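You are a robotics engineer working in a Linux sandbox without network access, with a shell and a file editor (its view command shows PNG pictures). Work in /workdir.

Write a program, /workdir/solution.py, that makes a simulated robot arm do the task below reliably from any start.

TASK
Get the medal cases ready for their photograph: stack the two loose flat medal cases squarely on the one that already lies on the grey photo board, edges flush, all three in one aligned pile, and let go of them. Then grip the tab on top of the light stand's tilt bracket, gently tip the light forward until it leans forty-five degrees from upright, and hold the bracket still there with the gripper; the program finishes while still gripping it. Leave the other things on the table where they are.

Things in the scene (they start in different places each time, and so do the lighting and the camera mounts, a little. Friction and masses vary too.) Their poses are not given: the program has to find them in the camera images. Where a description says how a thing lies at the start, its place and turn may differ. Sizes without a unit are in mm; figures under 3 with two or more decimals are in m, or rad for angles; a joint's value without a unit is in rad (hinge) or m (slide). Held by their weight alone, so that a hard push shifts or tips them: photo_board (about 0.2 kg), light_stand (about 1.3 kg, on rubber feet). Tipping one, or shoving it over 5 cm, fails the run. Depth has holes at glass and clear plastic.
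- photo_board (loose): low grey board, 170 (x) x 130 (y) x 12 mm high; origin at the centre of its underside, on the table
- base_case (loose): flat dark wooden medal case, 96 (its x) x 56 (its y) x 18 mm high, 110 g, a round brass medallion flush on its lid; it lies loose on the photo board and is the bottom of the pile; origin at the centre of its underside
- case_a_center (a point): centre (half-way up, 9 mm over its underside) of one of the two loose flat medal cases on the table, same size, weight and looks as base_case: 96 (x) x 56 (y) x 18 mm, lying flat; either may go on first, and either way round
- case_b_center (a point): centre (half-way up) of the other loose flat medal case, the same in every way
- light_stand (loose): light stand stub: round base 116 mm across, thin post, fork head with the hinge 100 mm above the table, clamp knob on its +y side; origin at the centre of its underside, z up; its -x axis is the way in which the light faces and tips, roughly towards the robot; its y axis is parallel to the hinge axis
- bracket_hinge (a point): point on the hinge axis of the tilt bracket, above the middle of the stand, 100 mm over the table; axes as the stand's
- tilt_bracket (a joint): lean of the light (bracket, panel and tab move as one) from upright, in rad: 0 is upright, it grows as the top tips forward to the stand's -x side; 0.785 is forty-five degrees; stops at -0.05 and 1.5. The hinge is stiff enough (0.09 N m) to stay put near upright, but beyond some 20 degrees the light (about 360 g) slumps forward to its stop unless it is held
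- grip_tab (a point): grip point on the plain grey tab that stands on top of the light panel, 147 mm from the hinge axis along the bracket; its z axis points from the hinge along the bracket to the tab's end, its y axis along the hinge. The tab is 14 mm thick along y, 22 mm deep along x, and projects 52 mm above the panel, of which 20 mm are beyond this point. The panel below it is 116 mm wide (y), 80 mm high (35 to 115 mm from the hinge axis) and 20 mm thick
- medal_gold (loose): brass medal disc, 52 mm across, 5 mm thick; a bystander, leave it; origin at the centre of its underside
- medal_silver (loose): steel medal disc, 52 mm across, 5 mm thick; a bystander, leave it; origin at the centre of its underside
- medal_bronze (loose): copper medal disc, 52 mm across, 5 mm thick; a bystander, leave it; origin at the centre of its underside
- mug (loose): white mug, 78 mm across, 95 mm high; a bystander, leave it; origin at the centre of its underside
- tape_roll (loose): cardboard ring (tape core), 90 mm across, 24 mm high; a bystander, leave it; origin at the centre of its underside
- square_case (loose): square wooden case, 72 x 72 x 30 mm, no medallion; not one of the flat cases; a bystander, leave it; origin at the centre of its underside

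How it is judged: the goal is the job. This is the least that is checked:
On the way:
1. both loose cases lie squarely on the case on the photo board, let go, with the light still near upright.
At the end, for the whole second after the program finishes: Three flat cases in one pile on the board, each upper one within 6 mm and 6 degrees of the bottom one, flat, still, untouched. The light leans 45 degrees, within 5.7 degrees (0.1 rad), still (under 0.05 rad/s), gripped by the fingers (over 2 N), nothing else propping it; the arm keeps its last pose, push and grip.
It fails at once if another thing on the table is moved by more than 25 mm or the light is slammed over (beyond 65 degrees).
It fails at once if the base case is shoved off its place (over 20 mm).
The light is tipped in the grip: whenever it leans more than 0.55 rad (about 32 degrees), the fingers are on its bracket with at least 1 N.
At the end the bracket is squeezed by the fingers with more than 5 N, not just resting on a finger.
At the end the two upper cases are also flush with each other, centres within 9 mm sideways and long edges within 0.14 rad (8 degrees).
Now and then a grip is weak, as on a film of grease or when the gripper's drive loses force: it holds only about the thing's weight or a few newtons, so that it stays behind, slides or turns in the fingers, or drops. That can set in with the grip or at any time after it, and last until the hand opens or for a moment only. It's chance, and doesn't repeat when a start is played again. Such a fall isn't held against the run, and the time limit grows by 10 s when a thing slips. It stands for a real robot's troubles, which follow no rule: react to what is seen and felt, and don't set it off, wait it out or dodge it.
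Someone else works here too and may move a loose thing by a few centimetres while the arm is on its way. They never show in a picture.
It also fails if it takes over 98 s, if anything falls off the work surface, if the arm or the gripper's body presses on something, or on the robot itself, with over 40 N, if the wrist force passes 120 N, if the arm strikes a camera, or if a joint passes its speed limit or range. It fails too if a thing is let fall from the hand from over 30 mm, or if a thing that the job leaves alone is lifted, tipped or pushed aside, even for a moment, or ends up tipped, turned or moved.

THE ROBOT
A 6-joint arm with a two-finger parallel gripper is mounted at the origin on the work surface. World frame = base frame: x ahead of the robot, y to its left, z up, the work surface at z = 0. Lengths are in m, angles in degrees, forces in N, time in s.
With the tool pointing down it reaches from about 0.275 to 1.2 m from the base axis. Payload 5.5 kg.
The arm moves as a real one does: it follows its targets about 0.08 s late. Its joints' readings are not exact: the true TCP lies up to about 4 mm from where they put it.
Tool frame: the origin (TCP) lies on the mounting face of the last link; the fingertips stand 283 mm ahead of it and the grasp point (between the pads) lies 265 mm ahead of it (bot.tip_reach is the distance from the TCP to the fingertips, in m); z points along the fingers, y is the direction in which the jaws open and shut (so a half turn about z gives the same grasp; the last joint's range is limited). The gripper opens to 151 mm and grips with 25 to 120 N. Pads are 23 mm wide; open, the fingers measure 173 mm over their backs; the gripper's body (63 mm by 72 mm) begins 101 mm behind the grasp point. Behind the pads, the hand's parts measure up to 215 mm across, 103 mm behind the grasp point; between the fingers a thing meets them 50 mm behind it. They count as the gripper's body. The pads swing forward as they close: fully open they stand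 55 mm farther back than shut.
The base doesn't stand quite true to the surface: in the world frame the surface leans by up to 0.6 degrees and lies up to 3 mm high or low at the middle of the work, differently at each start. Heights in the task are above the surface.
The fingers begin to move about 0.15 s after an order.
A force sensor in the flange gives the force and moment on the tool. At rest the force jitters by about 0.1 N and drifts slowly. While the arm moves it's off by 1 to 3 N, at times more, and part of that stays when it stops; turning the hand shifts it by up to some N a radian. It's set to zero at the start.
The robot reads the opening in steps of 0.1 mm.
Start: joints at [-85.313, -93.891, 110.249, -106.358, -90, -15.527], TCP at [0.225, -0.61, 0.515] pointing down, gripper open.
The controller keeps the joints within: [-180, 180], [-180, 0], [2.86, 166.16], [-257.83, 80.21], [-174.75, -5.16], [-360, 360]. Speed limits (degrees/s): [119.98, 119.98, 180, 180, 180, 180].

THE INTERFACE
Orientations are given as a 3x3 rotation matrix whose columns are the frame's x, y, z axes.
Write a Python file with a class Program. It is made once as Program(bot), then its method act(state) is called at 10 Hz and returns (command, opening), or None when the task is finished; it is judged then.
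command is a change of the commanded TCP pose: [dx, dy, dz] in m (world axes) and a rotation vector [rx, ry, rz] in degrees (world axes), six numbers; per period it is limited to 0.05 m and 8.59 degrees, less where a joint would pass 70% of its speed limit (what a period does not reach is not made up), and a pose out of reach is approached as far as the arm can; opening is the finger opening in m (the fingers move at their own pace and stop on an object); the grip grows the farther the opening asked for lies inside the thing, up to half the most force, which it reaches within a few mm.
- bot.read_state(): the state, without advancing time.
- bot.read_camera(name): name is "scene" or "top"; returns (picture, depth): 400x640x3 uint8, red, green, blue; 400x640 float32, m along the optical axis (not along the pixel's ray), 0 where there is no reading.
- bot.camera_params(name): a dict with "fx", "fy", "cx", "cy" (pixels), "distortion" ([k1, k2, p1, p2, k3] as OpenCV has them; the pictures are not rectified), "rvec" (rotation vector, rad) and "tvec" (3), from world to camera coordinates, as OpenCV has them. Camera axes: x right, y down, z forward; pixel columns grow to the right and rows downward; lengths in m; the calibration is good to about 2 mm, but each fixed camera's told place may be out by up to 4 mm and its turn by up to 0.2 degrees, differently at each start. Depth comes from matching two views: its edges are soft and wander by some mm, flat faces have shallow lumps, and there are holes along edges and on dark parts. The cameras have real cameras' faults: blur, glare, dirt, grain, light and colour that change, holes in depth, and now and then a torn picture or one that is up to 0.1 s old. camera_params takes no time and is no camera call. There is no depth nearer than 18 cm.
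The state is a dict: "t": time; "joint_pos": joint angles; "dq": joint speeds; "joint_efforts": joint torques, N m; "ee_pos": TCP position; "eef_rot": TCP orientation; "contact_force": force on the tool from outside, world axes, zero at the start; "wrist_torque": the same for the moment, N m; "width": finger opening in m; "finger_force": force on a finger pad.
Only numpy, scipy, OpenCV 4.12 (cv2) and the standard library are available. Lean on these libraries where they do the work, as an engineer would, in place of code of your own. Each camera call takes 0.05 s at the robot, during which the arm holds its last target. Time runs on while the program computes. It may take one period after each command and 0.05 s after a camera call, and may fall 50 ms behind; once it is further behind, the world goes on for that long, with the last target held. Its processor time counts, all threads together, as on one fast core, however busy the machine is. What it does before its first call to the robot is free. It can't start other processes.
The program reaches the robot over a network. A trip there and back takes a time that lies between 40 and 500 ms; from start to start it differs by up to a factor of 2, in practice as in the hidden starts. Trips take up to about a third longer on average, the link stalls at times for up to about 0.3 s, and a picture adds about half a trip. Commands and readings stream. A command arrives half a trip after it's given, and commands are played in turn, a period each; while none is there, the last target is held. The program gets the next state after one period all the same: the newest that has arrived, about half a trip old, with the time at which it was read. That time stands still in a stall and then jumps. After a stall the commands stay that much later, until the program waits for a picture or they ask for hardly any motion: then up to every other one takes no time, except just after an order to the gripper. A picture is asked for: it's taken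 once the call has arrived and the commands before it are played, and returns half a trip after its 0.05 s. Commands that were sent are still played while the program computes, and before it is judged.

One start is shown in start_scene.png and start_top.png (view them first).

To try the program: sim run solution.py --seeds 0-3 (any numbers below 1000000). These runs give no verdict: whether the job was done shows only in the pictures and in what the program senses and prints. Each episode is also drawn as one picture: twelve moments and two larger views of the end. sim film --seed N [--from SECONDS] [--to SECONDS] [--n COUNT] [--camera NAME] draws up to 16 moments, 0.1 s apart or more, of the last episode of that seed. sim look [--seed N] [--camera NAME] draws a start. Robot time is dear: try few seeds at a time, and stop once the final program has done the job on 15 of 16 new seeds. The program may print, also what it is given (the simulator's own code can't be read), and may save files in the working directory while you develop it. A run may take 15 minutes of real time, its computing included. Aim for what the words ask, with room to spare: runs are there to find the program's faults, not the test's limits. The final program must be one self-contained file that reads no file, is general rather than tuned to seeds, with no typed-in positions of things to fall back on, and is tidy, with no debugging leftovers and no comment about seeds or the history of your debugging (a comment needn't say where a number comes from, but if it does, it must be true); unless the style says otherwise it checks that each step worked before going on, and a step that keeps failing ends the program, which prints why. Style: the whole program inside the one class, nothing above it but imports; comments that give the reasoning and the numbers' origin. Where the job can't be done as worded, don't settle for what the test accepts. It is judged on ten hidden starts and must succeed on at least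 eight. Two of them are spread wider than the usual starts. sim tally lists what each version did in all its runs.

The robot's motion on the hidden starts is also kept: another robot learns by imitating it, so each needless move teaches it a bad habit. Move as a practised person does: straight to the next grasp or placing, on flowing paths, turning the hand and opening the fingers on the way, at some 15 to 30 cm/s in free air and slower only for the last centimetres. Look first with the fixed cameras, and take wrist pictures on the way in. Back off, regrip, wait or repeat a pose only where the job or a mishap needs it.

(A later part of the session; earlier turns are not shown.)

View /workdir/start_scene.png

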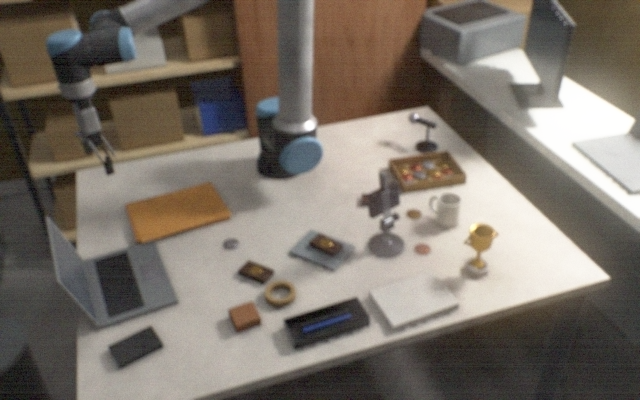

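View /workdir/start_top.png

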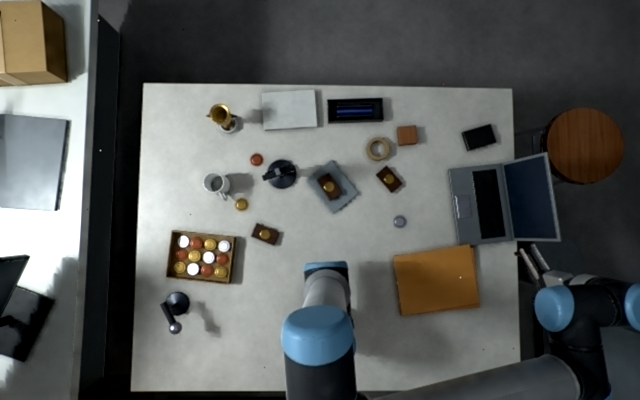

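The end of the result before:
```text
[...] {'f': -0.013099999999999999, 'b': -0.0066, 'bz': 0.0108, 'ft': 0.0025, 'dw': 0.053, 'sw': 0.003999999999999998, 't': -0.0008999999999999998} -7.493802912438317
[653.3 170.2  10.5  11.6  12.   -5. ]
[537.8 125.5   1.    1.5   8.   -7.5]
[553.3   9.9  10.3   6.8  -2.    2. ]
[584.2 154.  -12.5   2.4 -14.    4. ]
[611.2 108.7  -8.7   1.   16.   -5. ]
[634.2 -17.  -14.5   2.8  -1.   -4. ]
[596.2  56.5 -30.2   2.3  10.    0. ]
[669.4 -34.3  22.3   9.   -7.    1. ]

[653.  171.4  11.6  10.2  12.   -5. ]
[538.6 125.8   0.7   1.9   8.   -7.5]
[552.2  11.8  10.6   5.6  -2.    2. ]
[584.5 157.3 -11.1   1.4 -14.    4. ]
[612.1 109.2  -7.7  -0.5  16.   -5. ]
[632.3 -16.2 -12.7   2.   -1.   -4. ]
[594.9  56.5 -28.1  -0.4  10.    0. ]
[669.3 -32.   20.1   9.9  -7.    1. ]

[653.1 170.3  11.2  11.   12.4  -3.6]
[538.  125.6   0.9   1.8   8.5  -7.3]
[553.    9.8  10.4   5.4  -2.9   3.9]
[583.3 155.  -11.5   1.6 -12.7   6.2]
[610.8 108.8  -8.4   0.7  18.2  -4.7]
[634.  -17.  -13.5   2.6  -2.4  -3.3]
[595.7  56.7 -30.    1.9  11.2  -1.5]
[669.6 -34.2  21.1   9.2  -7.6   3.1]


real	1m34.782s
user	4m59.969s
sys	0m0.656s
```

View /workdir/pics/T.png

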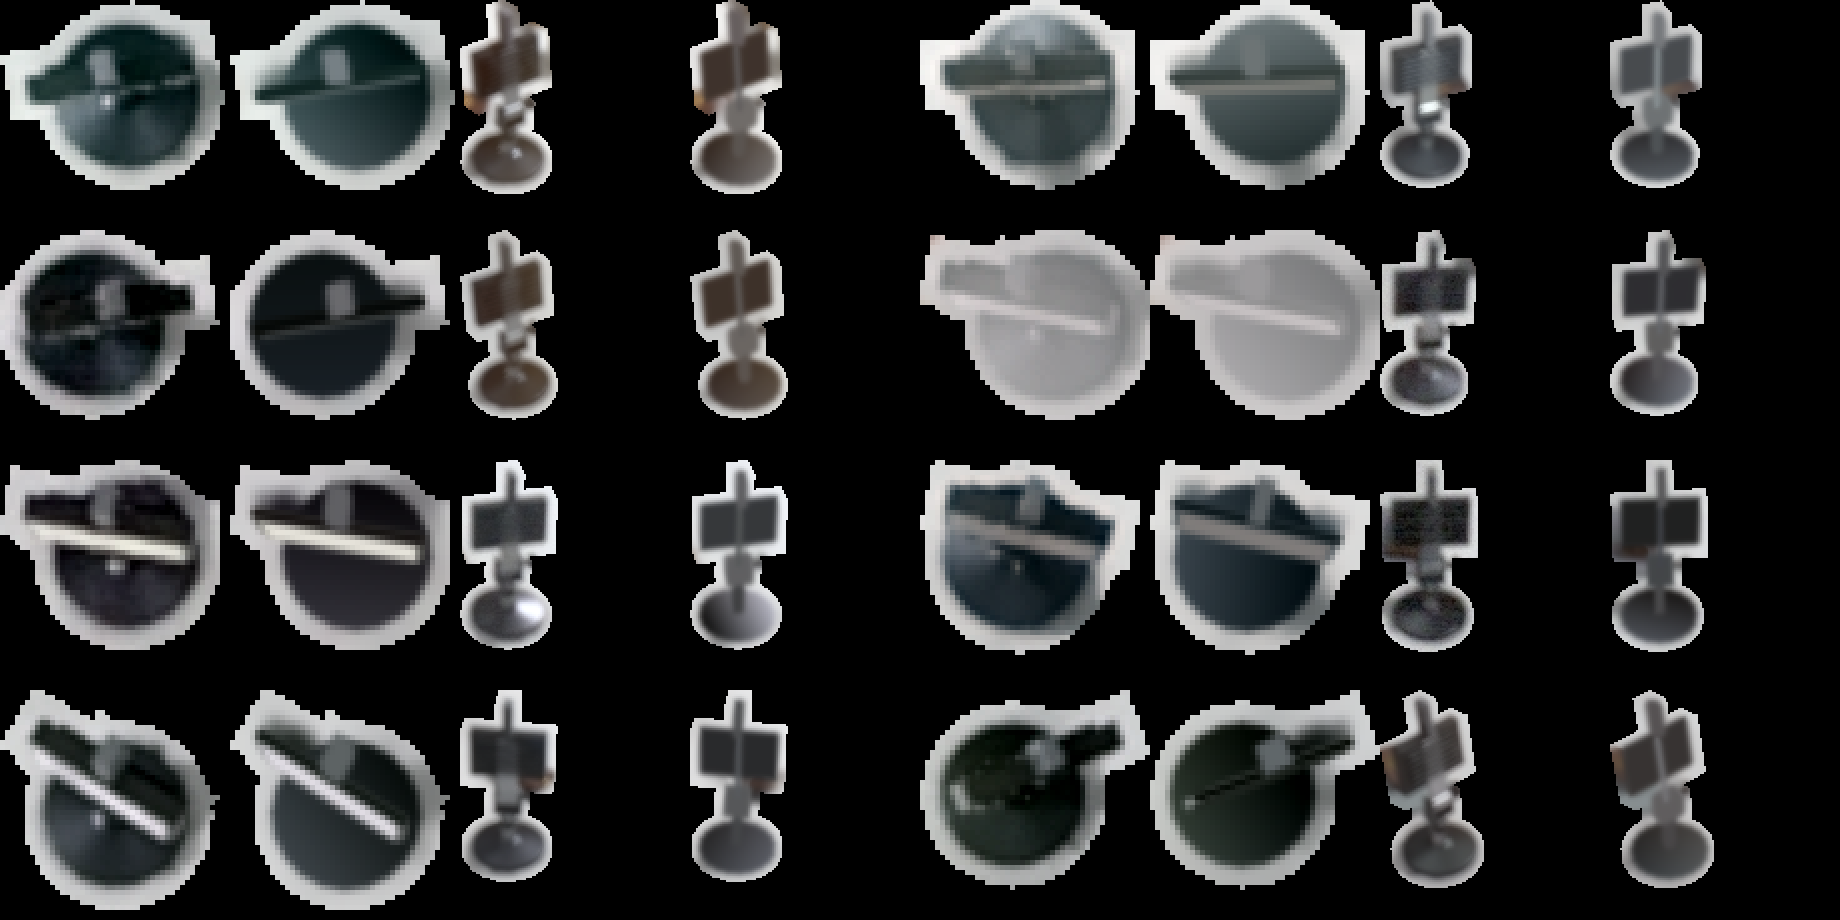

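```bash
cd /workdir; cat > solution.py <<'E'
import itertools
from types import SimpleNamespace

import cv2
import numpy as np
from scipy.ndimage import gaussian_filter1d
from scipy.optimize import least_squares
from scipy.spatial import cKDTree
from scipy.spatial.transform import Rotation
from scipy.special import ndtr


class Program:
    """Stacks the medal cases, then tips the light to 45 degrees and holds it.

    Things are measured in the frame of the top camera (the "map") by fitting drawn models to
    the colour pictures; depth only finds them, as its edges wander by some mm. The scene camera
    is registered to the map on the cases. The arm is registered to it by looking at a case in
    the hand, because camera and arm together may be off by more than the 6 mm allowed.

    Units are m, rad, N and s. A hand pose is (x, y, z, yaw, pitch) of the grasp point, a case
    pose (x, y, z, yaw) of the middle of its lid, and the light's pose (x, y, yaw, lean).
    """

    class Failure(Exception):
        """A step that cannot be done; it ends the program."""

    PERIOD = 0.1

    # Sizes from the task.
    CASE_HALF = (0.048, 0.028)
    CASE_WIDTH, CASE_HEIGHT, BOARD_HEIGHT = 0.056, 0.018, 0.012
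    HINGE_HEIGHT, TAB_RADIUS, TAB_WIDTH = 0.100, 0.147, 0.014
    LEAN_GOAL = np.radians(45)
    GRASP_REACH, TIP_BEYOND_GRASP = 0.265, 0.018
    # Pads on 80 mm links fall back 54 mm at full opening; the task says 55 mm.
    FINGER_LINK = 0.080

    # Measured in the pictures: the medallion's radius and each camera's blur (pixels).
    MEDALLION_RADIUS = 0.020
    BLUR = {"top": 0.65, "scene": 1.4}
    # Colours are compared as warmth, greenness and a weakened brightness, so that shadows on
    # the grey table and board count for little.
    COLOUR_AXES = np.array([[1, 0, -1], [-0.5, 1, -0.5], [0.13, 0.13, 0.13]], np.float32)

    # 14 mm to spare on either side of a case covers the camera's and the arm's errors together.
    CASE_OPENING, TAB_OPENING = 0.084, 0.050
    # Table height (3 mm) and arm (4 mm) are uncertain; this still leaves 12 mm of pad on a case.
    TIP_CLEARANCE = 0.006
    # The hand grips the tab leaning away from the robot, so that it ends nearly upright. Were
    # it in line with the bracket, the wrist would end too close to the arm's base.
    HAND_TO_BRACKET = np.radians(35)
    # A placed case is set again if it is off by more than about 60 % of the 6 mm and 6 degrees.
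    FLUSH_OFFSET, FLUSH_TURN = 0.0037, np.radians(3.7)

    SPEED, ACCELERATION, TURN_SPEED = 0.28, 0.7, np.radians(80)
    TRIES = 4

    def __init__(self, bot):
        self.bot = bot
        self.cameras = {name: self.make_camera(name) for name in self.BLUR}
        self.state = None
        self.pose = None                    # commanded hand pose
        self.opening = self.CASE_OPENING    # commanded opening
        self.table = None                   # z = table . (x, y, 1)
        self.clutter = np.empty((0, 4))     # spheres on the tall bystanders
        self.pile, self.loose = [], []      # case poses; the pile from the bottom up
        self.pile_checked = True
        self.light = None
        # Arm frame minus map in x and y, with its covariance (about 4 mm at first).
        self.bias, self.bias_cov = np.zeros(2), np.eye(2) * 0.004 ** 2
        self.script = self.job()

    def act(self, state):
        self.state = state
        try:
            return next(self.script, None)
        except self.Failure as failure:
            print(f"Stopped at {state['t']:.1f} s: {failure}")
            return None

    # ------------------------------------------------------------------ the job

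    def job(self):
        self.pose = self.measured_pose()
        self.survey()
        self.pile_checked = True
        for _ in range(2 + 2 * self.TRIES):
            if self.loose:
                yield from self.stack_one()
            elif (yield from self.reach_tab()):
                break
        else:
            raise self.Failure("the cases would not stay in a flush pile")
        yield from self.tip_light()

    def stack_one(self):
        """Moves one loose case to the pile. After a mishap it only updates what lies where."""
        self.loose.sort(key=lambda case: (-round((case[2] - self.floor(case)) / self.CASE_HEIGHT),
                                          np.hypot(*(case[:2] - self.pose[:2]))))
        case = self.loose[0]
        needs = [(self.case_points(case), "any")] + self.pile_check_needs()
        yield from self.go_to_viewpoint(self.grasp_pose(case), needs)
        views = self.look()
        if not self.check_pile(views):
            return
        case = self.find_case(views, case)
        if case is None:
            yield from self.recover("the case is not where it was")
            return
        self.loose[0] = case
        trouble = yield from self.pick(case)
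        if not trouble:
            self.loose.pop(0)
            trouble = yield from self.place()
        if trouble:
            yield from self.recover(trouble)

    def pick(self, case):
        self.opening = self.CASE_OPENING
        path = self.route(self.grasp_pose(case))[0]
        if not (yield from self.follow(path, end_speed=0.05, stop=self.force_guard(12))):
            return "the fingers ran into something"
        if not (yield from self.grip(self.CASE_WIDTH)):
            return "the case is not squarely between the fingers"
        # Where the lid is in the arm's z, and how far along the case the fingers stand.
        self.held = SimpleNamespace(drop=self.pose[2] - case[2], yaw=self.pose[3],
                                    picked=case[:2] - self.pose[:2])

    def place(self):
        held = self.held
        lost = lambda: self.state["width"] < self.CASE_WIDTH - 0.004
        goal = self.grasp_pose(self.pile[-1] + [0, 0, self.CASE_HEIGHT, 0])
        needs = [(self.case_points(self.pile[-1]), "any")]
        if not (yield from self.go_to_viewpoint(goal, needs, carrying=True, stop=lost)):
            return "the case slipped from the fingers"
        views = self.look(carrying=True)
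        if lost():
            return "the case slipped from the fingers"
        self.update_pile(views)
        offset = self.measure_held(views)

        target = np.mean(self.pile, axis=0)
        target[2] = self.pile[-1][2] + self.CASE_HEIGHT
        goal = self.grasp_pose(target)
        goal[:3] = *(target[:2] - offset), target[2] + held.drop
        path = self.route(goal + [0, 0, 0.003, 0, 0], carrying=True)[0]
        bump = self.force_guard(8)
        yield from self.follow(path, end_speed=0.03, stop=lambda: lost() or bump())
        if lost():
            return "the case slipped from the fingers"
        yield from self.set_down(goal[2] - 0.005, bump)
        yield from self.release(self.CASE_WIDTH, self.CASE_OPENING)
        self.pile.append(target)
        self.pile_checked = False

    def set_down(self, lowest, bump):
        """Creeps down until the pile takes weight; 1 cm/s keeps the overshoot of the delay small."""
        rest = self.state["contact_force"][2]
        while self.pose[2] > lowest and not bump() and self.state["contact_force"][2] - rest < 2.5:
            yield self.command(self.pose - [0, 0, 0.001, 0, 0])
        if self.pose[2] > lowest:
            yield self.command(self.pose + [0, 0, 0.002, 0, 0])

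    def recover(self, trouble):
        """Clears the top camera's view of the cases and finds them all again."""
        print(f"{self.state['t']:.1f} s: {trouble}; looking again")
        places = self.loose + [self.pile[0], np.r_[self.pose[:2], self.pile[0][2:]]]
        needs = [(self.case_points(place, 0.03), "top") for place in places]
        yield from self.release(self.state["width"], self.CASE_OPENING)
        yield from self.step_aside(needs)
        self.survey()

    def pile_check_needs(self):
        return [] if self.pile_checked else [(self.case_points(self.pile[-1]), "any")]

    def check_pile(self, views):
        """Is the case placed last flush? If not, it counts as loose again."""
        if self.pile_checked:
            return True
        seen = self.find_case(views, self.pile[-1], below=self.pile[:-1])
        if seen is None:
            self.survey(views)
            return False
        self.pile_checked = True
        self.pile.pop()
        if self.is_flush(seen):
            self.pile.append(seen)
            return True
        print(f"{self.state['t']:.1f} s: the case is not flush; setting it again")
        self.loose.append(seen)
        return False

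    def is_flush(self, case):
        return (np.hypot(*(case[:2] - self.pile[0][:2])) < self.FLUSH_OFFSET
                and abs(self.wrap(case[3] - self.pile[0][3])) < self.FLUSH_TURN)

    def update_pile(self, views):
        """Follows the pile if someone has moved it; smaller changes are measuring noise."""
        top = self.pile[-1]
        seen = self.find_case(views, top, below=self.pile[:-1], carrying=True)
        if seen is not None:
            change = seen - top
            if np.hypot(*change[:2]) > 0.005 or abs(change[3]) > np.radians(5):
                print(f"{self.state['t']:.1f} s: the pile has been moved")
                self.pile = [case + change for case in self.pile]

    def measure_held(self, views):
        """Map position of the held case minus the hand's position; also refines the arm's bias."""
        held, hand = self.held, self.measured_pose()
        along_then = np.array([np.cos(held.yaw), np.sin(held.yaw)])
        along_now = np.array([np.cos(hand[3]), np.sin(hand[3])])
        # The jaws centre the case across its width; along its length it stays as it was picked.
        # So the offset is linear in the bias, and seeing it is a Kalman update of the bias.
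        turn = np.outer(along_now, along_then)
        slope = turn - np.eye(2)
        expected = turn @ held.picked + slope @ self.bias
        guess = np.r_[hand[:2] + expected, hand[2] - held.drop, hand[3]]
        seen = self.fit_case(views["scene"], guess, held=True)
        if seen is None:
            return expected
        surprise = seen[:2] - guess[:2]
        spread = slope @ self.bias_cov @ slope.T + np.eye(2) * 0.0015 ** 2
        if surprise @ np.linalg.solve(spread, surprise) < 16:  # beyond 4 sigma it has slid
            gain = self.bias_cov @ slope.T @ np.linalg.inv(spread)
            self.bias = self.bias + gain @ surprise
            self.bias_cov = self.bias_cov - gain @ slope @ self.bias_cov
        return expected + surprise

    def reach_tab(self):
        """Goes to just above the tab. False if the look taken there shows a fault in the pile."""
        above = self.tab_pose(self.light[3]) + [0, 0, 0.06, 0, 0]
        tab = np.array([[*self.light[:2], self.floor(self.light) + z] for z in (0.02, 0.15, 0.2)])
        yield from self.go_to_viewpoint(above, [(tab, "light")] + self.pile_check_needs(),
                                        opening=self.TAB_OPENING)
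        views = self.look()
        if not self.check_pile(views):
            return False
        self.light = self.fit_light(views, self.light)
        return True

    def tip_light(self):
        for _ in range(self.TRIES):
            yield from self.descend_to_tab()
            if (yield from self.grip(self.TAB_WIDTH)):
                if (yield from self.swing(self.LEAN_GOAL)):
                    return
        raise self.Failure("the light could not be held")

    def descend_to_tab(self):
        self.opening = self.TAB_OPENING
        goal = self.tab_pose(self.light[3])
        path = self.route(goal + [0, 0, 0.06, 0, 0])[0]
        yield from self.follow(self.rounded([*path, goal]), end_speed=0.05, stop=self.force_guard(8))

    def swing(self, lean):
        start, first = self.pose.copy(), self.light[3]
        shift = start - self.tab_pose(first)
        steps = int(abs(lean - first) / np.radians(16) / self.PERIOD) + 2
        for part in np.r_[self.ease(np.arange(1, steps + 1) / steps), np.ones(8)]:
            self.light[3] = first + part * (lean - first)
            push = self.state["contact_force"] - self.rest_force
            shift[:3] += np.clip(2e-5 * (push - np.clip(push, -4, 4)), -0.0005, 0.0005)
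            yield self.command(self.tab_pose(self.light[3]) + shift)
        self.fit_light(self.look(track=False), self.light)
        return True

    # ------------------------------------------------------------------ hand

    def grip(self, width):
        """Closes on a thing of this width; true once it is squeezed at about that width."""
        self.rest_force = self.state["contact_force"].copy()
        self.opening = width - 0.008
        for _ in range(20):
            yield self.command(self.pose)
            if self.state["finger_force"] > 15 and abs(self.state["width"] - width) < 0.003:
                return True
        return False

    def release(self, width, opening):
        self.opening = opening
        for _ in range(15):
            if self.state["width"] > min(width + 0.006, opening - 0.002):
                return
            yield self.command(self.pose)
        raise self.Failure("the fingers do not open")

    def pad_retreat(self, opening):
        return self.FINGER_LINK - np.sqrt(self.FINGER_LINK ** 2 - (opening / 2) ** 2)

    def nearest_yaw(self, yaw):
        """The one of two equal grasps that turns the hand least, well inside the last joint's range."""
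        yaw = self.pose[3] + self.wrap(yaw - self.pose[3])
        return yaw - np.pi * np.sign(yaw) if abs(yaw) > np.radians(230) else yaw

    def grasp_pose(self, case):
        z = (case[2] - self.CASE_HEIGHT + self.TIP_CLEARANCE + self.TIP_BEYOND_GRASP
             - self.pad_retreat(self.CASE_WIDTH))
        return np.array([*(case[:2] + self.bias), z, self.nearest_yaw(case[3]), 0])

    def tab_pose(self, lean):
        x, y, yaw, _ = self.light
        point = self.rotation(yaw, -lean) @ [0, 0, self.TAB_RADIUS]
        point += [x + self.bias[0], y + self.bias[1], self.floor(self.light) + self.HINGE_HEIGHT]
        hand_yaw = self.nearest_yaw(yaw)
        return np.r_[point, hand_yaw, (self.HAND_TO_BRACKET - lean) * np.cos(hand_yaw - yaw)]

    # ------------------------------------------------------------------ motion

    @staticmethod
    def wrap(angle):
        """An angle between things that are the same after a half turn."""
        return (angle + np.pi / 2) % np.pi - np.pi / 2

    @staticmethod
    def ease(part):
        part = np.clip(part, 0, 1)
        return part * part * (3 - 2 * part)

    @staticmethod
    def rotation(yaw, pitch=0.0):
        c, s, cp, sp = np.cos(yaw), np.sin(yaw), np.cos(pitch), np.sin(pitch)
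        return np.array([[c * cp, -s, c * sp], [s * cp, c, s * sp], [-sp, 0, cp]])

    def floor(self, place):
        return self.table @ [place[0], place[1], 1]

    def measured_pose(self):
        turn = self.state["eef_rot"]
        yaw = np.arctan2(turn[0, 1], -turn[1, 1])
        if self.pose is not None:
            yaw = self.pose[3] + self.wrap(yaw - self.pose[3])
        return np.r_[self.state["ee_pos"] + self.GRASP_REACH * turn[:, 2], yaw, -np.arcsin(turn[2, 0])]

    def command(self, pose):
        """The change of the TCP that takes the commanded hand pose to this one."""
        old, new = self.rotation(*self.pose[3:]), self.rotation(*pose[3:])
        step = pose[:3] - self.pose[:3] + self.GRASP_REACH * (new - old)[:, 2]
        self.pose = np.array(pose)
        return np.r_[step, Rotation.from_matrix(new @ old.T).as_rotvec(degrees=True)], self.opening

    def force_guard(self, limit):
        rest = self.state["contact_force"].copy()
        return lambda: np.linalg.norm(self.state["contact_force"] - rest) > limit

    def distances(self, path):
        """Distance along a path, with turning counted by the time that it takes."""
        step = np.diff(path, axis=0) * np.r_[1, 1, 1, [self.SPEED / self.TURN_SPEED] * 2]
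        return np.r_[0, np.cumsum(np.linalg.norm(step, axis=1) + 1e-9)]

    @staticmethod
    def sample(path, knots, at):
        return np.column_stack([np.interp(at, knots, column) for column in np.transpose(path)])

    def rounded(self, corners):
        """Poses 2 mm apart along a polyline whose corners are rounded over some 12 mm."""
        knots = self.distances(corners)
        path = self.sample(corners, knots, np.linspace(0, knots[-1], int(knots[-1] / 0.002) + 3))
        padded = np.pad(path, ((25, 25), (0, 0)), "reflect", reflect_type="odd")
        return gaussian_filter1d(padded, 6, axis=0)[25:-25]

    def follow(self, path, end_speed=None, stop=lambda: False):
        """Moves along a path from rest to rest; false if `stop` came true on the way."""
        knots = self.distances(path)
        tangent = np.gradient(path[:, :3], knots, axis=0)
        bend = np.linalg.norm(np.gradient(tangent, knots, axis=0), axis=1)
        limit = np.minimum(self.SPEED ** 2, 1.5 * self.ACCELERATION / (bend + 1e-6))
        if end_speed:
            # The last 15 mm are slow, so that the force guard can still act despite the delay.
            limit = np.where(knots[-1] - knots < 0.015, np.minimum(limit, end_speed ** 2), limit)
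        limit[[0, -1]] = 0
        ramp = 2 * self.ACCELERATION * knots
        limit = np.minimum.accumulate(limit - ramp) + ramp
        limit = np.minimum.accumulate((limit + ramp)[::-1])[::-1] - ramp
        speed = np.sqrt(np.maximum(limit, 1e-8))
        times = np.r_[0, np.cumsum(2 * np.diff(knots) / (speed[1:] + speed[:-1]))]
        ticks = np.linspace(0, times[-1], int(times[-1] / self.PERIOD) + 2)[1:]
        for pose in self.sample(path, times, ticks):
            if stop():
                return False
            yield self.command(pose)
        return True

    def settle(self):
        """Waits out the delay, so that a picture shows the hand where the joints say it is."""
        for _ in range(8):
            if np.abs(self.measured_pose() - self.pose)[:3].max() < 0.004:
                return
            yield self.command(self.pose)

    def curve(self, goal, bulge, arch):
        """Up to carrying height, across on a Bezier curve while turning, and down to the goal."""
        # At this height a held case passes 36 mm over the pile, and over all flat bystanders.
        cruise = max(case[2] for case in self.pile + self.loose) + 0.055
        first, last = self.pose.copy(), goal.copy()
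        first[2], last[2] = max(first[2], cruise), max(last[2], cruise)
        span = last[:2] - first[:2]
        if np.hypot(*span) < 0.02 and self.pose[2] > cruise - 0.03 and not bulge and not arch:
            first[2] = last[2] = max(self.pose[2] - 0.012, min(cruise - 0.03, self.pose[2]), goal[2])
            return self.rounded([self.pose, last, goal])
        side = np.array([-span[1], span[0]]) / (np.hypot(*span) + 1e-9) * bulge
        height = max(first[2], last[2]) + arch
        controls = [first[:3], [*(first[:2] + 0.2 * span + side), height],
                    [*(first[:2] + 0.8 * span + side), height], last[:3]]
        u = np.linspace(0, 1, 25)[:, None]
        points = np.hstack([(1 - u) ** 3, 3 * u * (1 - u) ** 2, 3 * u * u * (1 - u), u ** 3]) @ controls
        angles = first[3:] + self.ease(u / 0.85) * (last[3:] - first[3:])
        return self.rounded([self.pose, *np.hstack([points, angles]), goal])

    def routes(self, goal, carrying):
        """Paths to the goal that keep clear of the tall things, the shortest first."""
        obstacles = np.vstack([self.clutter, self.light_spheres()])
        tree = cKDTree(obstacles[:, :3])

        def clearance(poses):
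            spheres = np.vstack([self.hand_spheres(pose, carrying) for pose in poses])
            distance, nearest = tree.query(spheres[:, :3])
            return (distance - spheres[:, 3] - obstacles[nearest, 3]).min()

        # 25 mm of room, unless the ends of the path themselves have less.
        room = min(0.025, clearance([self.pose, goal]) - 0.004)
        shapes = itertools.product((0, 0.05, -0.05, 0.1, -0.1, 0.16, -0.16, 0.23, -0.23, 0.32, -0.32),
                                   (0, 0.05, 0.12, 0.32))
        for bulge, arch in sorted(shapes, key=lambda shape: abs(shape[0]) + 1.5 * shape[1]):
            path = self.curve(goal, bulge, arch)
            # The arm reaches no nearer to its axis than 0.275 m.
            if np.hypot(*path[:, :2].T).min() > min(0.295, np.hypot(*goal[:2]) - 0.002,
                                                    np.hypot(*self.pose[:2]) - 0.002):
                if clearance(path[::10]) > room:
                    yield path

    def route(self, goal, carrying=False):
        for path in self.routes(goal, carrying):
            return [path]
        raise self.Failure("there is no clear path for the hand")

    def go_to_viewpoint(self, goal, needs, carrying=False, stop=lambda: False, opening=None):
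        """Heads for the goal and stops at the last point of the way where the cameras see what is
        needed: the later the look, the less can be moved unseen."""
        best, best_cost = None, np.inf
        for path in itertools.islice(self.routes(goal, carrying), 12):
            length = self.distances(path)
            if length[-1] > best_cost:
                continue
            high = np.flatnonzero(path[:, 2] > min(max(c[2] for c in self.pile) + 0.05, path[:, 2].max() - 0.002))
            for index in high[::-8]:
                cost = length[-1] + 0.7 * (length[high[-1]] - length[index])
                if cost > best_cost:
                    break
                if self.can_see(path[index], needs, carrying):
                    best, best_cost = path[:max(index, 2) + 1], cost
                    break
            if best_cost < length[-1] + 0.07:
                break
        if best is None:
            yield from self.step_aside(needs, carrying, goal)
            return True
        if opening:
            moves = self.follow(best, stop=stop)
            for move in moves:
                yield move
                if self.pose[2] > self.pile[-1][2] + 0.04:
                    self.opening = opening
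            return True
        arrived = yield from self.follow(best, stop=stop)
        return arrived

    def step_aside(self, needs, carrying=False, goal=None):
        """Goes to the nearest place from which the cameras see what is needed."""
        goal = np.r_[self.pose[:4], 0] if goal is None else goal
        height = max(self.pile[-1][2] + 0.08, 0.13)
        obstacles = np.vstack([self.clutter, self.light_spheres()])
        for radius, angle in itertools.product(np.arange(0.1, 0.6, 0.06), np.radians(np.arange(0, 360, 30))):
            spot = np.r_[goal[:2] + radius * np.array([np.cos(angle), np.sin(angle)]), height, goal[3], 0]
            if (0.32 < np.hypot(*spot[:2]) < 0.9 and spot[0] > 0.1
                    and np.hypot(*(obstacles[:, :2] - spot[:2]).T).min() > 0.11
                    and self.can_see(spot, needs, carrying)):
                for path in self.routes(spot, carrying):
                    yield from self.follow(path)
                    return
        raise self.Failure("the hand cannot get out of the cameras' way")

    # ------------------------------------------------------------------ bulk, as spheres (x, y, z, r)

    def hand_spheres(self, pose, carrying=False, opening=None):
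        """Fingers, knuckles and body after the task's sizes; heights are above the grasp point."""
        opening = opening or (self.CASE_WIDTH if carrying else self.CASE_OPENING)
        half, back = opening / 2, self.pad_retreat(opening)
        pairs = [(half + 0.005, back - 0.008, 0.013), (half + 0.005, back + 0.01, 0.013),
                 (half + 0.007, back + 0.028, 0.015), (half + 0.014, back + 0.05, 0.018),
                 (half + 0.008, back + 0.078, 0.02), (half / 2 + 0.018, 0.12, 0.025), (0.022, 0.15, 0.03)]
        spheres = [(0, sign * y, z, r) for y, z, r in pairs for sign in (1, -1)]
        spheres += [(0, 0, z, 0.042) for z in (0.14, 0.18, 0.22, 0.26)]
        if carrying:
            spheres += [(x, y, -0.01, 0.018) for x in (-0.036, 0, 0.036) for y in (-0.016, 0.016)]
        spheres = np.array(spheres)
        spheres[:, :3] = spheres[:, :3] @ self.rotation(*pose[3:]).T + pose[:3] - [*self.bias, 0]
        return spheres

    def arm_spheres(self, pose):
        """The links, elbow up. The lengths are a UR10e's, which match the start pose in the task."""
        up = self.rotation(*pose[3:])[:, 2]
        flange = pose[:3] + self.GRASP_REACH * up
        wrist = flange + 0.117 * up
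        heading = np.arctan2(wrist[1], wrist[0]) - np.arcsin(min(1, 0.174 / np.hypot(*wrist[:2])))
        ahead, left, zenith = self.rotation(heading).T
        inward = np.cross(up, left)
        knuckle = wrist + 0.120 * inward / np.linalg.norm(inward)
        shoulder = 0.181 * zenith
        reach = knuckle - 0.174 * left - shoulder
        span = np.linalg.norm(reach)
        rise = (np.arctan2(reach[2], reach @ ahead)
                + np.arccos(np.clip((0.613 ** 2 + span ** 2 - 0.571 ** 2) / (2 * 0.613 * span), -1, 1)))
        elbow = shoulder + 0.613 * (np.cos(rise) * ahead + np.sin(rise) * zenith)
        links = [(flange, wrist + 0.03 * up, 0.055, 4), (wrist, knuckle + 0.2 * (knuckle - wrist), 0.06, 4),
                 (knuckle, knuckle - 0.17 * left, 0.065, 4),
                 (knuckle - 0.135 * left, elbow + 0.039 * left, 0.06, 11),
                 (elbow, elbow + 0.2 * left, 0.085, 4),
                 (elbow + 0.176 * left, shoulder + 0.176 * left, 0.08, 9),
                 (shoulder + 0.2 * left, shoulder, 0.11, 3), (shoulder, 0 * zenith, 0.11, 3)]
        return np.vstack([np.linspace([*a, r], [*b, r], count) for a, b, r, count in links])

    def light_spheres(self):
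        x, y, yaw, lean = self.light
        foot = np.array([x, y, self.floor(self.light)])
        bracket = [(-0.003, v, z) for v in np.linspace(-0.05, 0.05, 7) for z in np.linspace(0.043, 0.107, 5)]
        bracket += [(0, 0, z) for z in (0.02, 0.125, 0.142, 0.158)]
        stand = [(0, 0, z) for z in (0.03, 0.05, 0.07)]
        stand += [(0, v, z) for v in (-0.015, 0.015, 0.04) for z in (0.085, 0.105)]
        centres = np.vstack([bracket @ self.rotation(yaw, -lean).T + [0, 0, self.HINGE_HEIGHT],
                             stand @ self.rotation(yaw).T]) + foot
        return np.c_[centres, np.full(len(centres), 0.014)]

    def case_points(self, case, margin=0.0):
        """A grid of 3 x 3 points over a case's lid."""
        grid = np.array(list(itertools.product((-1, 0, 1), (-1, 0, 1), (0,))))
        return (grid * np.add((*self.CASE_HALF, 0), margin)) @ self.rotation(case[3]).T + case[:3]

    def blocked(self, camera, pixels, spheres, margin):
        """Which pixels lie within `margin` pixels of a sphere's image."""
        centres = self.project(camera, spheres[:, :3])
        radii = camera.focal * spheres[:, 3] / ((spheres[:, :3] - camera.centre) @ camera.turn[2]) + margin
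        near = (np.abs(centres - pixels.mean(0)) < np.ptp(pixels, axis=0) + radii[:, None]).all(1)
        return (((pixels[:, None] - centres[near]) ** 2).sum(2) < radii[near] ** 2).any(1)

    def can_see(self, pose, needs, carrying):
        """With the hand here, is each set of points in view, and a held case on a clear ground?"""
        robot = np.vstack([self.hand_spheres(pose, carrying), self.arm_spheres(pose)])
        still = np.vstack([self.clutter, self.light_spheres()])
        for points, which in needs:
            spheres = robot if which == "light" else np.vstack([robot, still])
            cameras = [self.cameras["top"]] if which == "top" else self.cameras.values()
            if all(self.blocked(c, self.project(c, points), spheres, 3).sum() > 1 for c in cameras):
                return False
        if carrying:
            scene = self.cameras["scene"]
            outline = self.case_points(np.r_[pose[:2] - self.bias, pose[2] - 0.01, pose[3]], 0.004)
            others = np.vstack([self.case_points(case, -0.012) - [0, 0, 0.009] for case in self.pile + self.loose])
            spheres = np.vstack([still, np.c_[others, np.full(len(others), 0.018)]])
            return not self.blocked(scene, self.project(scene, outline), spheres, 4).any()
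        return True

    # ------------------------------------------------------------------ cameras

    def make_camera(self, name):
        told = self.bot.camera_params(name)
        turn = cv2.Rodrigues(np.asarray(told["rvec"], float))[0]
        matrix = np.array([[told["fx"], 0, told["cx"]], [0, told["fy"], told["cy"]], [0, 0, 1]])
        distortion = np.asarray(told["distortion"], float)
        pixels = np.dstack(np.meshgrid(np.arange(640.0), np.arange(400.0)))
        flat = cv2.undistortPoints(pixels.reshape(-1, 1, 2), matrix, distortion).reshape(400, 640, 2)
        # `warp` is the registration: a map point is seen as if shifted by (x, y, 1) . warp.
        return SimpleNamespace(name=name, turn=turn, centre=-turn.T @ told["tvec"], matrix=matrix,
                               focal=told["fx"], distortion=distortion, warp=np.zeros((3, 3)),
                               rays=(np.dstack([flat, np.ones((400, 640))]) @ turn).astype(np.float32))

    @staticmethod
    def project(camera, points):
        """Pixels of map points. The distortion is radial only, and this runs in the fits' inner loop."""
        local = (points + points[:, :2] @ camera.warp[:2] + camera.warp[2] - camera.centre) @ camera.turn.T
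        flat = local[:, :2] / local[:, 2:]
        r2 = (flat * flat).sum(1, keepdims=True)
        k1, k2 = camera.distortion[:2]
        return flat * (1 + r2 * (k1 + r2 * k2)) * camera.focal + camera.matrix[:2, 2]

    def look(self, carrying=False, track=True):
        """Pictures from both cameras, with the robot's own image marked."""
        pictures = {name: self.bot.read_camera(name) for name in self.cameras}
        self.state = self.bot.read_state()
        views = {}
        for name, (picture, depth) in pictures.items():
            camera = self.cameras[name]
            points = camera.rays * depth[..., None] + camera.centre.astype(np.float32)
            if self.table is None:
                self.level_table(camera, points)
                points = camera.rays * depth[..., None] + camera.centre.astype(np.float32)
            height = points @ np.float32([-self.table[0], -self.table[1], 1]) - np.float32(self.table[2])
            bare = (np.abs(height[::4, ::4]) < 0.012) & self.in_reach(points[::4, ::4], 0.75)
            white = np.median(picture[::4, ::4][bare], axis=0).astype(np.float32)
            robot = np.vstack([self.hand_spheres(self.pose, False, self.state["width"] + 1e-6),
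                               self.arm_spheres(self.pose)])
            views[name] = SimpleNamespace(
                camera=camera, points=points, height=height, valid=depth > 0, robot=robot,
                colour=cv2.transform(picture.astype(np.float32), self.COLOUR_AXES / white),
                clear=~self.silhouette(camera, robot, 5))
        if track and self.light is not None:
            self.track_obstacles(views)
        return views

    @staticmethod
    def in_reach(points, limit):
        """In front of the robot, between its nearest reach and `limit`."""
        radius = np.hypot(points[..., 0], points[..., 1])
        return (points[..., 0] > 0.1) & (radius > 0.25) & (radius < limit)

    def silhouette(self, camera, spheres, margin):
        mask = np.zeros((400, 640), np.uint8)
        radii = camera.focal * spheres[:, 3] / ((spheres[:, :3] - camera.centre) @ camera.turn[2]) + margin
        for (u, v), radius in zip(self.project(camera, spheres[:, :3]), radii):
            cv2.circle(mask, (round(u), round(v)), round(radius), 1, -1)
        return mask > 0

    def level_table(self, camera, points):
        """The table's lean comes from depth. Its height is better known from the task (within
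        3 mm of zero) than from the camera, so most of the difference is put on the camera."""
        points = points[::2, ::2][self.in_reach(points[::2, ::2], 0.8)].astype(float)
        plan = np.c_[points[:, :2], np.ones(len(points))]
        plane = np.array([0, 0, np.median(points[np.abs(points[:, 2]) < 0.02, 2])])
        for band in (0.01, 0.006, 0.005):
            bare = np.abs(points[:, 2] - plan @ plane) < band
            plane = np.linalg.lstsq(plan[bare], points[bare, 2], rcond=None)[0]
        error = 0.8 * points[bare, 2].mean()
        camera.centre[2] -= error
        self.table = plane - [0, 0, error]

    def survey(self, views=None):
        """Finds the light and all three cases from the top camera and sorts the cases."""
        first = self.light is None
        for _ in range(self.TRIES):
            views = views or self.look()
            if first:
                self.light = self.locate_light(views["top"])
            if self.light is not None:
                if first:
                    self.track_obstacles(views, light=False)
                if self.sort_cases(views["top"]):
                    break
            views = None
        else:
            raise self.Failure("the light and the three cases are not all to be seen")
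        if first:
            self.register_scene(views["scene"])
            self.light = self.fit_light(views, self.light, rounds=3)

    def sort_cases(self, view):
        """Splits the cases in view into pile and loose ones; false if they do not add up to three."""
        cases = []
        for guess in self.search_cases(view, (0.1, -0.7), (0.95, 0.7), 0.024, 6):
            # The lid's height comes from depth; it snaps to a level at which a case can lie.
            pixels = self.project(view.camera, self.case_points(guess, -0.014))
            lid = np.zeros((400, 640), np.uint8)
            cv2.fillConvexPoly(lid, cv2.convexHull(np.round(pixels).astype(np.int32)), 1)
            heights = view.height[(lid > 0) & view.valid]
            if len(heights) < 20 or not 0.01 < np.median(heights) < 0.08:
                continue
            levels = np.r_[0, self.BOARD_HEIGHT + self.CASE_HEIGHT * np.arange(3)] + self.CASE_HEIGHT
            height = levels[np.abs(levels - np.median(heights)).argmin()]
            ray = guess[:3] - view.camera.centre
            guess[:3] += ray * (self.floor(guess) + height - guess[2]) / ray[2]
            case = self.fit_case(view, guess)
            if case is not None:
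                cases.append((round((height - self.BOARD_HEIGHT) / self.CASE_HEIGHT) if height > 0.02 else 0, case))
        if self.pile:
            cases.sort(key=lambda item: np.hypot(*(item[1][:2] - self.pile[0][:2])))
        else:
            cases = sorted(cases[:3], key=lambda item: -item[0])
        if not cases or cases[0][0] == 0:
            return False
        (count, top), others = cases[0], [case for _, case in cases[1:]]
        if len(others) < 3 - count or count > len(self.pile) + 1:
            return False
        self.pile, self.loose = self.pile[:count - 1], others[:3 - count]
        if self.pile and not self.is_flush(top):
            self.loose.append(top)
        else:
            self.pile.append(top)
        self.pile_checked = True
        return True

    def register_scene(self, view):
        """Fits the scene camera's warp to the cases that both cameras see."""
        plan, shifts = [], []
        for case in self.pile + self.loose:
            seen = self.find_case({"scene": view}, case, search_first=True)
            if seen is not None and np.hypot(*(seen - case)[:2]) < 0.03:
                plan.append([*case[:2], 1])
                shifts.append(seen[:2] - case[:2])
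        if plan:
            # A shift that varies by up to about 1 % of the distance, measured to about 0.6 mm.
            prior = np.diag([0.0006 / 0.008, 0.0006 / 0.008, 0])
            view.camera.warp[:, :2] = np.linalg.lstsq(np.vstack([plan, prior]),
                                                      np.vstack([shifts, np.zeros((3, 2))]), rcond=None)[0]

    def track_obstacles(self, views, light=True):
        """Notes the tall things that the top camera sees now, and follows the light if it was moved."""
        if light:
            moved = self.locate_light(views["top"], self.light)
            if moved is not None and np.hypot(*(moved - self.light)[:2]) > 0.018:
                print(f"{self.state['t']:.1f} s: the light has been moved")
                self.light = self.fit_light(views, np.r_[moved[:3], self.light[3]], rounds=3)
        view = views["top"]
        # Opening the mask removes the stray depths that hang at the edges of things.
        tall = (view.valid & view.clear & (view.height > 0.075) & (view.height < 0.45)).astype(np.uint8)
        points = view.points[cv2.morphologyEx(tall, cv2.MORPH_OPEN, np.ones((2, 2), np.uint8)) > 0]
        points = points[self.in_reach(points, 1.0) & (np.hypot(*(points[:, :2] - self.light[:2]).T) > 0.085)]
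        cells = np.unique(np.round(points / 0.016).astype(int) @ [1, 1000, 1000000], return_index=True)[1]
        fresh = np.c_[points[cells], np.full(len(cells), 0.012)]
        u, v = np.round(self.project(view.camera, self.clutter[:, :3])).astype(int).T
        self.clutter = np.vstack([fresh, self.clutter[~view.clear[np.clip(v, 0, 399), np.clip(u, 0, 639)]]])

    # ------------------------------------------------------------------ fitting drawn models

    @staticmethod
    def box(low, high):
        return np.array(list(itertools.product(*zip(low, high))))

    @staticmethod
    def disc(radius, z):
        angles = np.linspace(0, 2 * np.pi, 20, endpoint=False)
        radius *= 1.006  # gives the polygon the circle's mean radius
        return np.c_[radius * np.cos(angles), radius * np.sin(angles), np.full(20, z)]

    def inside(self, camera, part, pixels):
        """For each edge of a convex part's outline, how far the pixels lie inside it."""
        corners = self.project(camera, part)
        hull = corners[cv2.convexHull(corners.astype(np.float32), returnPoints=False)[:, 0]]
        edges = np.concatenate([hull[1:], hull[:1]]) - hull
        normals = edges[:, ::-1] * [-1, 1] / np.hypot(*edges.T)[:, None]
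        return normals @ pixels.T - (normals * hull).sum(1)[:, None]

    def coverage(self, camera, part, pixels):
        """How much of each pixel a part covers after blur: corners are rounded by both their edges."""
        depth = self.inside(camera, part, pixels) / self.BLUR[camera.name]
        return ndtr(depth.min(0)) if len(depth) > 4 else ndtr(depth).prod(0)

    def patch(self, view, parts, band, spheres):
        """The unhidden pixels within `band` of the parts, with their share of all such pixels."""
        corners = self.project(view.camera, np.vstack(parts))
        low = np.maximum(np.floor(corners.min(0) - band), 0)
        high = np.minimum(corners.max(0) + band + 1, (640, 400))
        pixels = np.dstack(np.meshgrid(np.arange(low[0], high[0]), np.arange(low[1], high[1]))).reshape(-1, 2)
        pixels = pixels[np.max([self.inside(view.camera, part, pixels).min(0) for part in parts], 0) > -band]
        if len(pixels) == 0:
            return pixels, 0.0
        free = ~self.blocked(view.camera, pixels, spheres, 1.5 * self.BLUR[view.camera.name])
        return pixels[free], free.mean()

    def backdrop(self, view, parts, pixels):
        """What lies behind the parts, carried inwards from the pixels around their outline."""
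        low = np.maximum(pixels.min(0).astype(int) - 4, 0)
        image = view.colour[low[1]:int(pixels[:, 1].max()) + 5, low[0]:int(pixels[:, 0].max()) + 5]
        grid = np.dstack(np.meshgrid(np.arange(image.shape[1]), np.arange(image.shape[0]))).reshape(-1, 2) + low
        depth = np.max([self.inside(view.camera, part, grid).min(0) for part in parts], 0)
        known = (depth < -1 - 1.3 * self.BLUR[view.camera.name]).reshape(image.shape[:2]).astype(np.float32)
        sums = np.dstack([image * known[..., None], known])
        sums = cv2.GaussianBlur(sums, (0, 0), 1.2) + 1e-3 * cv2.GaussianBlur(sums, (0, 0), 5) + 1e-7 * sums.mean((0, 1))
        u, v = (pixels.astype(int) - low).T
        return sums[v, u, :3] / sums[v, u, 3:]

    def fit(self, patches, draw, start, spread, rounds=2, busy_ground=False):
        """Fits the parameters of `draw(x, camera name)`, a list of convex parts from front to back,
        to (view, pixels) patches. The parts' colours are solved for, so lighting does not matter;
        between rounds the pixels that fit badly (glints, dirt) are given less weight."""
        layers = [SimpleNamespace(view=view, pixels=pixels, weight=np.ones(len(pixels)),
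                                  slopes=((pixels - pixels.mean(0)) / 20).T,
                                  seen=view.colour[pixels[:, 1].astype(int), pixels[:, 0].astype(int)])
                  for view, pixels in patches]

        def residuals(scaled):
            errors = [scaled]
            for layer in layers:
                camera, free, basis = layer.view.camera, 1.0, []
                for part in draw(start + scaled * spread, camera.name):
                    cover = self.coverage(camera, part, layer.pixels)
                    basis.append(cover * free)
                    free = free * (1 - cover)
                seen = layer.seen
                if busy_ground:
                    seen = seen - free[:, None] * layer.ground
                else:
                    basis.append(free)
                basis = np.vstack([basis, basis[-1] * layer.slopes])
                weighted = basis * layer.weight
                layer.colours = np.linalg.solve(weighted @ basis.T + 0.01 * np.eye(len(basis)), weighted @ seen)
                layer.error = seen - basis.T @ layer.colours
                errors.append((layer.error * np.sqrt(layer.weight)[:, None]).ravel() / 0.05)
            return np.concatenate(errors)

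        scaled = np.zeros(len(start))
        for _ in range(rounds):
            if busy_ground:
                for layer in layers:
                    parts = draw(start + scaled * spread, layer.view.camera.name)
                    layer.ground = self.backdrop(layer.view, parts, layer.pixels)
            scaled = least_squares(residuals, scaled, method="lm", x_scale=1.0, ftol=3e-3, xtol=1e-3,
                                   max_nfev=8 * (len(start) + 1)).x
            residuals(scaled)
            for layer in layers:
                squares = (layer.error ** 2).sum(1)
                layer.weight = 1 / (1 + squares / (6 * np.median(squares)))
        return start + scaled * spread, layers

    def search_cases(self, view, low, high, height, count):
        """Likely case poses: template matching on the picture laid flat at this height over the table."""
        cell, half = 0.004, 17
        plan = np.dstack(np.meshgrid(np.arange(low[0], high[0], cell), np.arange(low[1], high[1], cell)))
        points = np.dstack([plan, plan @ self.table[:2] + self.table[2] + height])
        pixels = self.project(view.camera, points.reshape(-1, 3)).reshape(plan.shape).astype(np.float32)
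        # Warmth, brightness and height. The scene camera's depth is too lumpy to show a case.
        relief = 15.0 if view.camera.name == "top" else 0.0
        heights = np.where(view.valid, np.clip(view.height, height - 0.03, height + 0.02), height)
        layers = np.dstack([view.colour[..., 0], view.colour[..., 2], relief * heights]).astype(np.float32)
        flat = cv2.remap(layers, pixels, None, cv2.INTER_LINEAR)
        x, y = np.meshgrid(*[np.arange(-half, half + 1) * cell] * 2)
        medallion = ndtr((self.MEDALLION_RADIUS - np.hypot(x, y)) / 0.003)
        yaws, scores = np.arange(10) * np.pi / 10, []
        for yaw in yaws:
            along, across = x * np.cos(yaw) + y * np.sin(yaw), y * np.cos(yaw) - x * np.sin(yaw)
            lid = ndtr((self.CASE_HALF[0] - abs(along)) / 0.003) * ndtr((self.CASE_HALF[1] - abs(across)) / 0.003)
            template = np.dstack([0.17 * lid + 0.35 * medallion, 0.17 * medallion - 0.25 * lid,
                                  relief * self.CASE_HEIGHT * lid])
            scores.append(cv2.matchTemplate(flat, template.astype(np.float32), cv2.TM_CCOEFF_NORMED))
        best, turn = np.max(scores, 0), np.argmax(scores, 0)
        for _ in range(count):
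            _, score, _, (column, row) = cv2.minMaxLoc(best)
            if score < 0.5:
                return
            yield np.r_[points[row + half, column + half], yaws[turn[row, column]]]
            cv2.circle(best, (column, row), 11, -1, -1)

    def fit_case(self, view, guess, below=(), held=False, carrying=False):
        """The pose of the case near `guess`, or None if the picture does not show one there."""
        body = self.box((*np.negative(self.CASE_HALF), -self.CASE_HEIGHT), (*self.CASE_HALF, 0))
        shapes = [self.disc(self.MEDALLION_RADIUS, 0), body[1::2], body]
        under = [body @ self.rotation(case[3]).T + case[:3] for case in below[::-1]]

        def draw(x, _):
            turn = self.rotation(x[2]).T
            parts = [shape @ turn + [x[0], x[1], guess[2]] for shape in shapes] + under
            if not held:
                # The shadow is the underside swept along by the last two parameters.
                foot = parts[-1][::2]
                parts.append(np.vstack([foot, foot + [x[3], x[4], 0]]))
            return parts

        spheres = [view.robot, self.light_spheres(), self.clutter]
        if carrying:
            spheres.append(self.hand_spheres(self.pose, True))
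        start = np.array([guess[0], guess[1], guess[3], 0.001, -0.008][:3 if held else 5])
        pixels, share = self.patch(view, draw(start, None)[2:3], 4.5, np.vstack(spheres))
        if share < (0.25 if held else 0.65):
            return None
        spread = np.array([0.02, 0.02, 0.02 if held else 0.3, 0.02, 0.02][:len(start)])
        x, (layer,) = self.fit([(view, pixels)], draw, start, spread)
        medallion, lid = layer.colours[:2]
        self.quality = (view.camera.name, share, medallion - lid, lid, np.sqrt((layer.error ** 2).sum(1).mean()))
        if np.hypot(*(x[:2] - guess[:2])) > 0.016:
            return None
        if not held and (medallion[0] - lid[0] < 0.08 or medallion[2] - lid[2] < 0.01):
            return None
        return np.array([x[0], x[1], guess[2] + self.floor(x) - self.floor(guess), x[2]])

    def find_case(self, views, last, below=(), carrying=False, search_first=False):
        """A case that was last seen at `last` and may have been moved by some cm."""
        if not search_first:
            for view in views.values():
                case = self.fit_case(view, last, below, carrying=carrying)
                if case is not None and np.hypot(*(case - last)[:2]) < 0.006 and abs(case[3] - last[3]) < 0.1:
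                    return case
        others = [c for c in self.pile[:1] + self.loose if np.hypot(*(c - last)[:2]) > 0.03]
        for view in views.values():
            for guess in self.search_cases(view, last[:2] - 0.15, last[:2] + 0.15, last[2] - self.floor(last), 2):
                guess[3] = last[3] + self.wrap(guess[3] - last[3])
                if all(np.hypot(*(guess - other)[:2]) > 0.04 for other in others):
                    for _ in range(2):
                        guess = None if guess is None else self.fit_case(view, guess, carrying=carrying)
                    if guess is not None:
                        return guess
        return None

    def locate_light(self, view, last=None):
        """A rough pose from the top edge of the panel: a bar 116 mm long, 215 mm over the table."""
        band = view.valid & view.clear & (view.height > 0.185) & (view.height < 0.28) & self.in_reach(view.points, 0.95)
        count, labels, stats, _ = cv2.connectedComponentsWithStats(cv2.dilate(band.astype(np.uint8), np.ones((3, 3))))
        best, best_misfit = None, 0.02
        for label in np.flatnonzero(stats[1:, cv2.CC_STAT_AREA] > 80) + 1:
            bar = view.points[(labels == label) & band][:, :2].astype(float)
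            variances, axes = np.linalg.eigh(np.cov(bar.T))
            thickness, length = np.sqrt(12 * variances)
            misfit = np.hypot(length - 0.115, thickness - 0.028)
            if misfit < best_misfit:
                centre = bar.mean(0)
                back = axes[:, 0] * np.sign(axes[:, 0] @ centre)  # the light faces the robot
                lean = 0.08 if last is None else last[3]
                best = np.r_[centre + back * (0.004 + 0.11 * np.sin(lean)), np.arctan2(back[1], back[0]), lean]
                best_misfit = misfit
        return best

    def fit_light(self, views, guess, rounds=2):
        """The light's pose from both pictures. Sizes that the task does not give were measured in
        the pictures: the panel's place 3 mm ahead of the tab, its face, the fork and the foot."""
        tab = self.box((-0.011, -0.007, 0.115), (0.011, 0.007, 0.167))
        panel = self.box((-0.013, -0.058, 0.035), (0.007, 0.058, 0.115))
        face = self.box((-0.015, -0.053, 0.040), (-0.013, 0.053, 0.110))
        strut = self.box((0.007, -0.013, 0), (0.011, 0.013, 0.110))
        foot = np.vstack([self.disc(0.058, 0.002), self.disc(0.058, 0.011)])
        fork = self.box((-0.014, -0.02, 0.075), (0.014, 0.02, 0.115))
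        post = self.box((-0.008, -0.008, 0.015), (0.008, 0.008, 0.08))
        shapes = {"top": ([tab, panel[1::2], face, panel], [foot]), "scene": ([tab, strut, panel], [fork, post, foot])}
        ground = self.floor(guess)

        def draw(x, name):
            # The last two parameters take up what is left of the scene camera's registration error.
            origin = np.array([*(x[:2] + x[4:] * (name == "scene")), ground])
            bracket, stand = self.rotation(x[2], -x[3]).T, self.rotation(x[2]).T
            moving, fixed = shapes[name]
            return ([shape @ bracket + origin + [0, 0, self.HINGE_HEIGHT] for shape in moving]
                    + [shape @ stand + origin for shape in fixed])

        x = np.r_[guess, 0, 0]
        for _ in range(rounds - 1):
            patches = [(view, *self.patch(view, draw(x, name), 4, view.robot)) for name, view in views.items()]
            patches = [(view, pixels) for view, pixels, share in patches if share > 0.5]
            if not patches:
                return guess
            slack = 0.002 if len(patches) == 2 else 1e-5
            x, layers = self.fit(patches, draw, np.r_[x[:4], 0, 0], np.array([0.02, 0.02, 0.3, 0.3, slack, slack]),
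                                 busy_ground=True)
        self.quality = [(l.view.camera.name, len(l.pixels), np.sqrt((l.error ** 2).sum(1).mean())) for l in layers], x[4:]
        return x[:4]
E
cat > dbg_tail.py <<'E'

import pickle as _pk, time as _tm, os as _os
np.set_printoptions(suppress=True,precision=3,linewidth=200)
_Base=Program
class _Bot:
    def __init__(s,b,log): s.b=b;s.log=log;s.tip_reach=b.tip_reach
    def camera_params(s,n): return s.b.camera_params(n)
    def read_state(s): return s.b.read_state()
    def read_camera(s,n):
        r=s.b.read_camera(n);s.log['pics'].append((n,r,s.b.read_state(),s.p.pose.copy()));return r
class Program(_Base):
    def __init__(s,bot):
        s.log={'pics':[],'st':[],'cam':{n:bot.camera_params(n) for n in('top','scene')},'fits':[]}
        b=_Bot(bot,s.log);b.p=s;_Base.__init__(s,b)
        s.id='%d'%(abs(s.log['cam']['top']['tvec'][0])*1e7%1e5);print('LOG',s.id)
    def act(s,st):
        t=_tm.process_time()
        try: r=_Base.act(s,st)
        except Exception:
            import traceback;print(traceback.format_exc());r=None
        t=_tm.process_time()-t
        if t>.15 and VERB: print('  cpu %.2f at %.1f'%(t,st['t']))
        s.log['st'].append((st,s.pose.copy(),s.opening))
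        if r is None:
            print('end',st['t'],'bias',s.bias*1e3,'ff',st['finger_force'],'F',st['contact_force'],'light',s.light)
            _pk.dump(s.log,open('logs/%s.pkl'%s.id,'wb'))
        return r
    def fit(s,patches,draw,start,spread,**k):
        x,L=_Base.fit(s,patches,draw,start,spread,**k)
        s.log['fits'].append([(l.view.camera.name,l.pixels.astype('i2'),l.seen.astype('f2'),l.error.astype('f2'),s.state['t']) for l in L]);return x,L
    def fit_case(s,view,guess,*a,**k):
        s.quality=None;g=guess.copy();r=_Base.fit_case(s,view,guess,*a,**k);q=s.quality
        if VERB: print('  %.1f case'%s.state['t'],view.camera.name,'HELD' if k.get('held') else '',(g*[1e3,1e3,1e3,57.3]).round(1),None if r is None else ((r-g)*[1e3,1e3,1e3,57.3]).round(1),*([] if q is None else ['sh%.2f'%q[1],q[2].round(2),q[3].round(2),'e%.3f'%q[4]]))
        return r
    def fit_light(s,views,guess,*a,**k):
        s.quality=None;r=_Base.fit_light(s,views,guess,*a,**k)
        if VERB: print('  %.1f light'%s.state['t'],(guess*[1e3,1e3,57.3,57.3]).round(1),None if r is None else (r*[1e3,1e3,57.3,57.3]).round(1),s.quality)
        return r
    def is_flush(s,c):
        d=c-s.pile[0];print('  %.1f FLUSH'%s.state['t'],(d[:2]*1e3).round(1),round(float(s.wrap(d[3])*57.3),1));return _Base.is_flush(s,c)
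VERB=1
E
mkdir -p logs; cat solution.py dbg_tail.py > dbg.py; time sim run dbg.py --seeds 0-1
```

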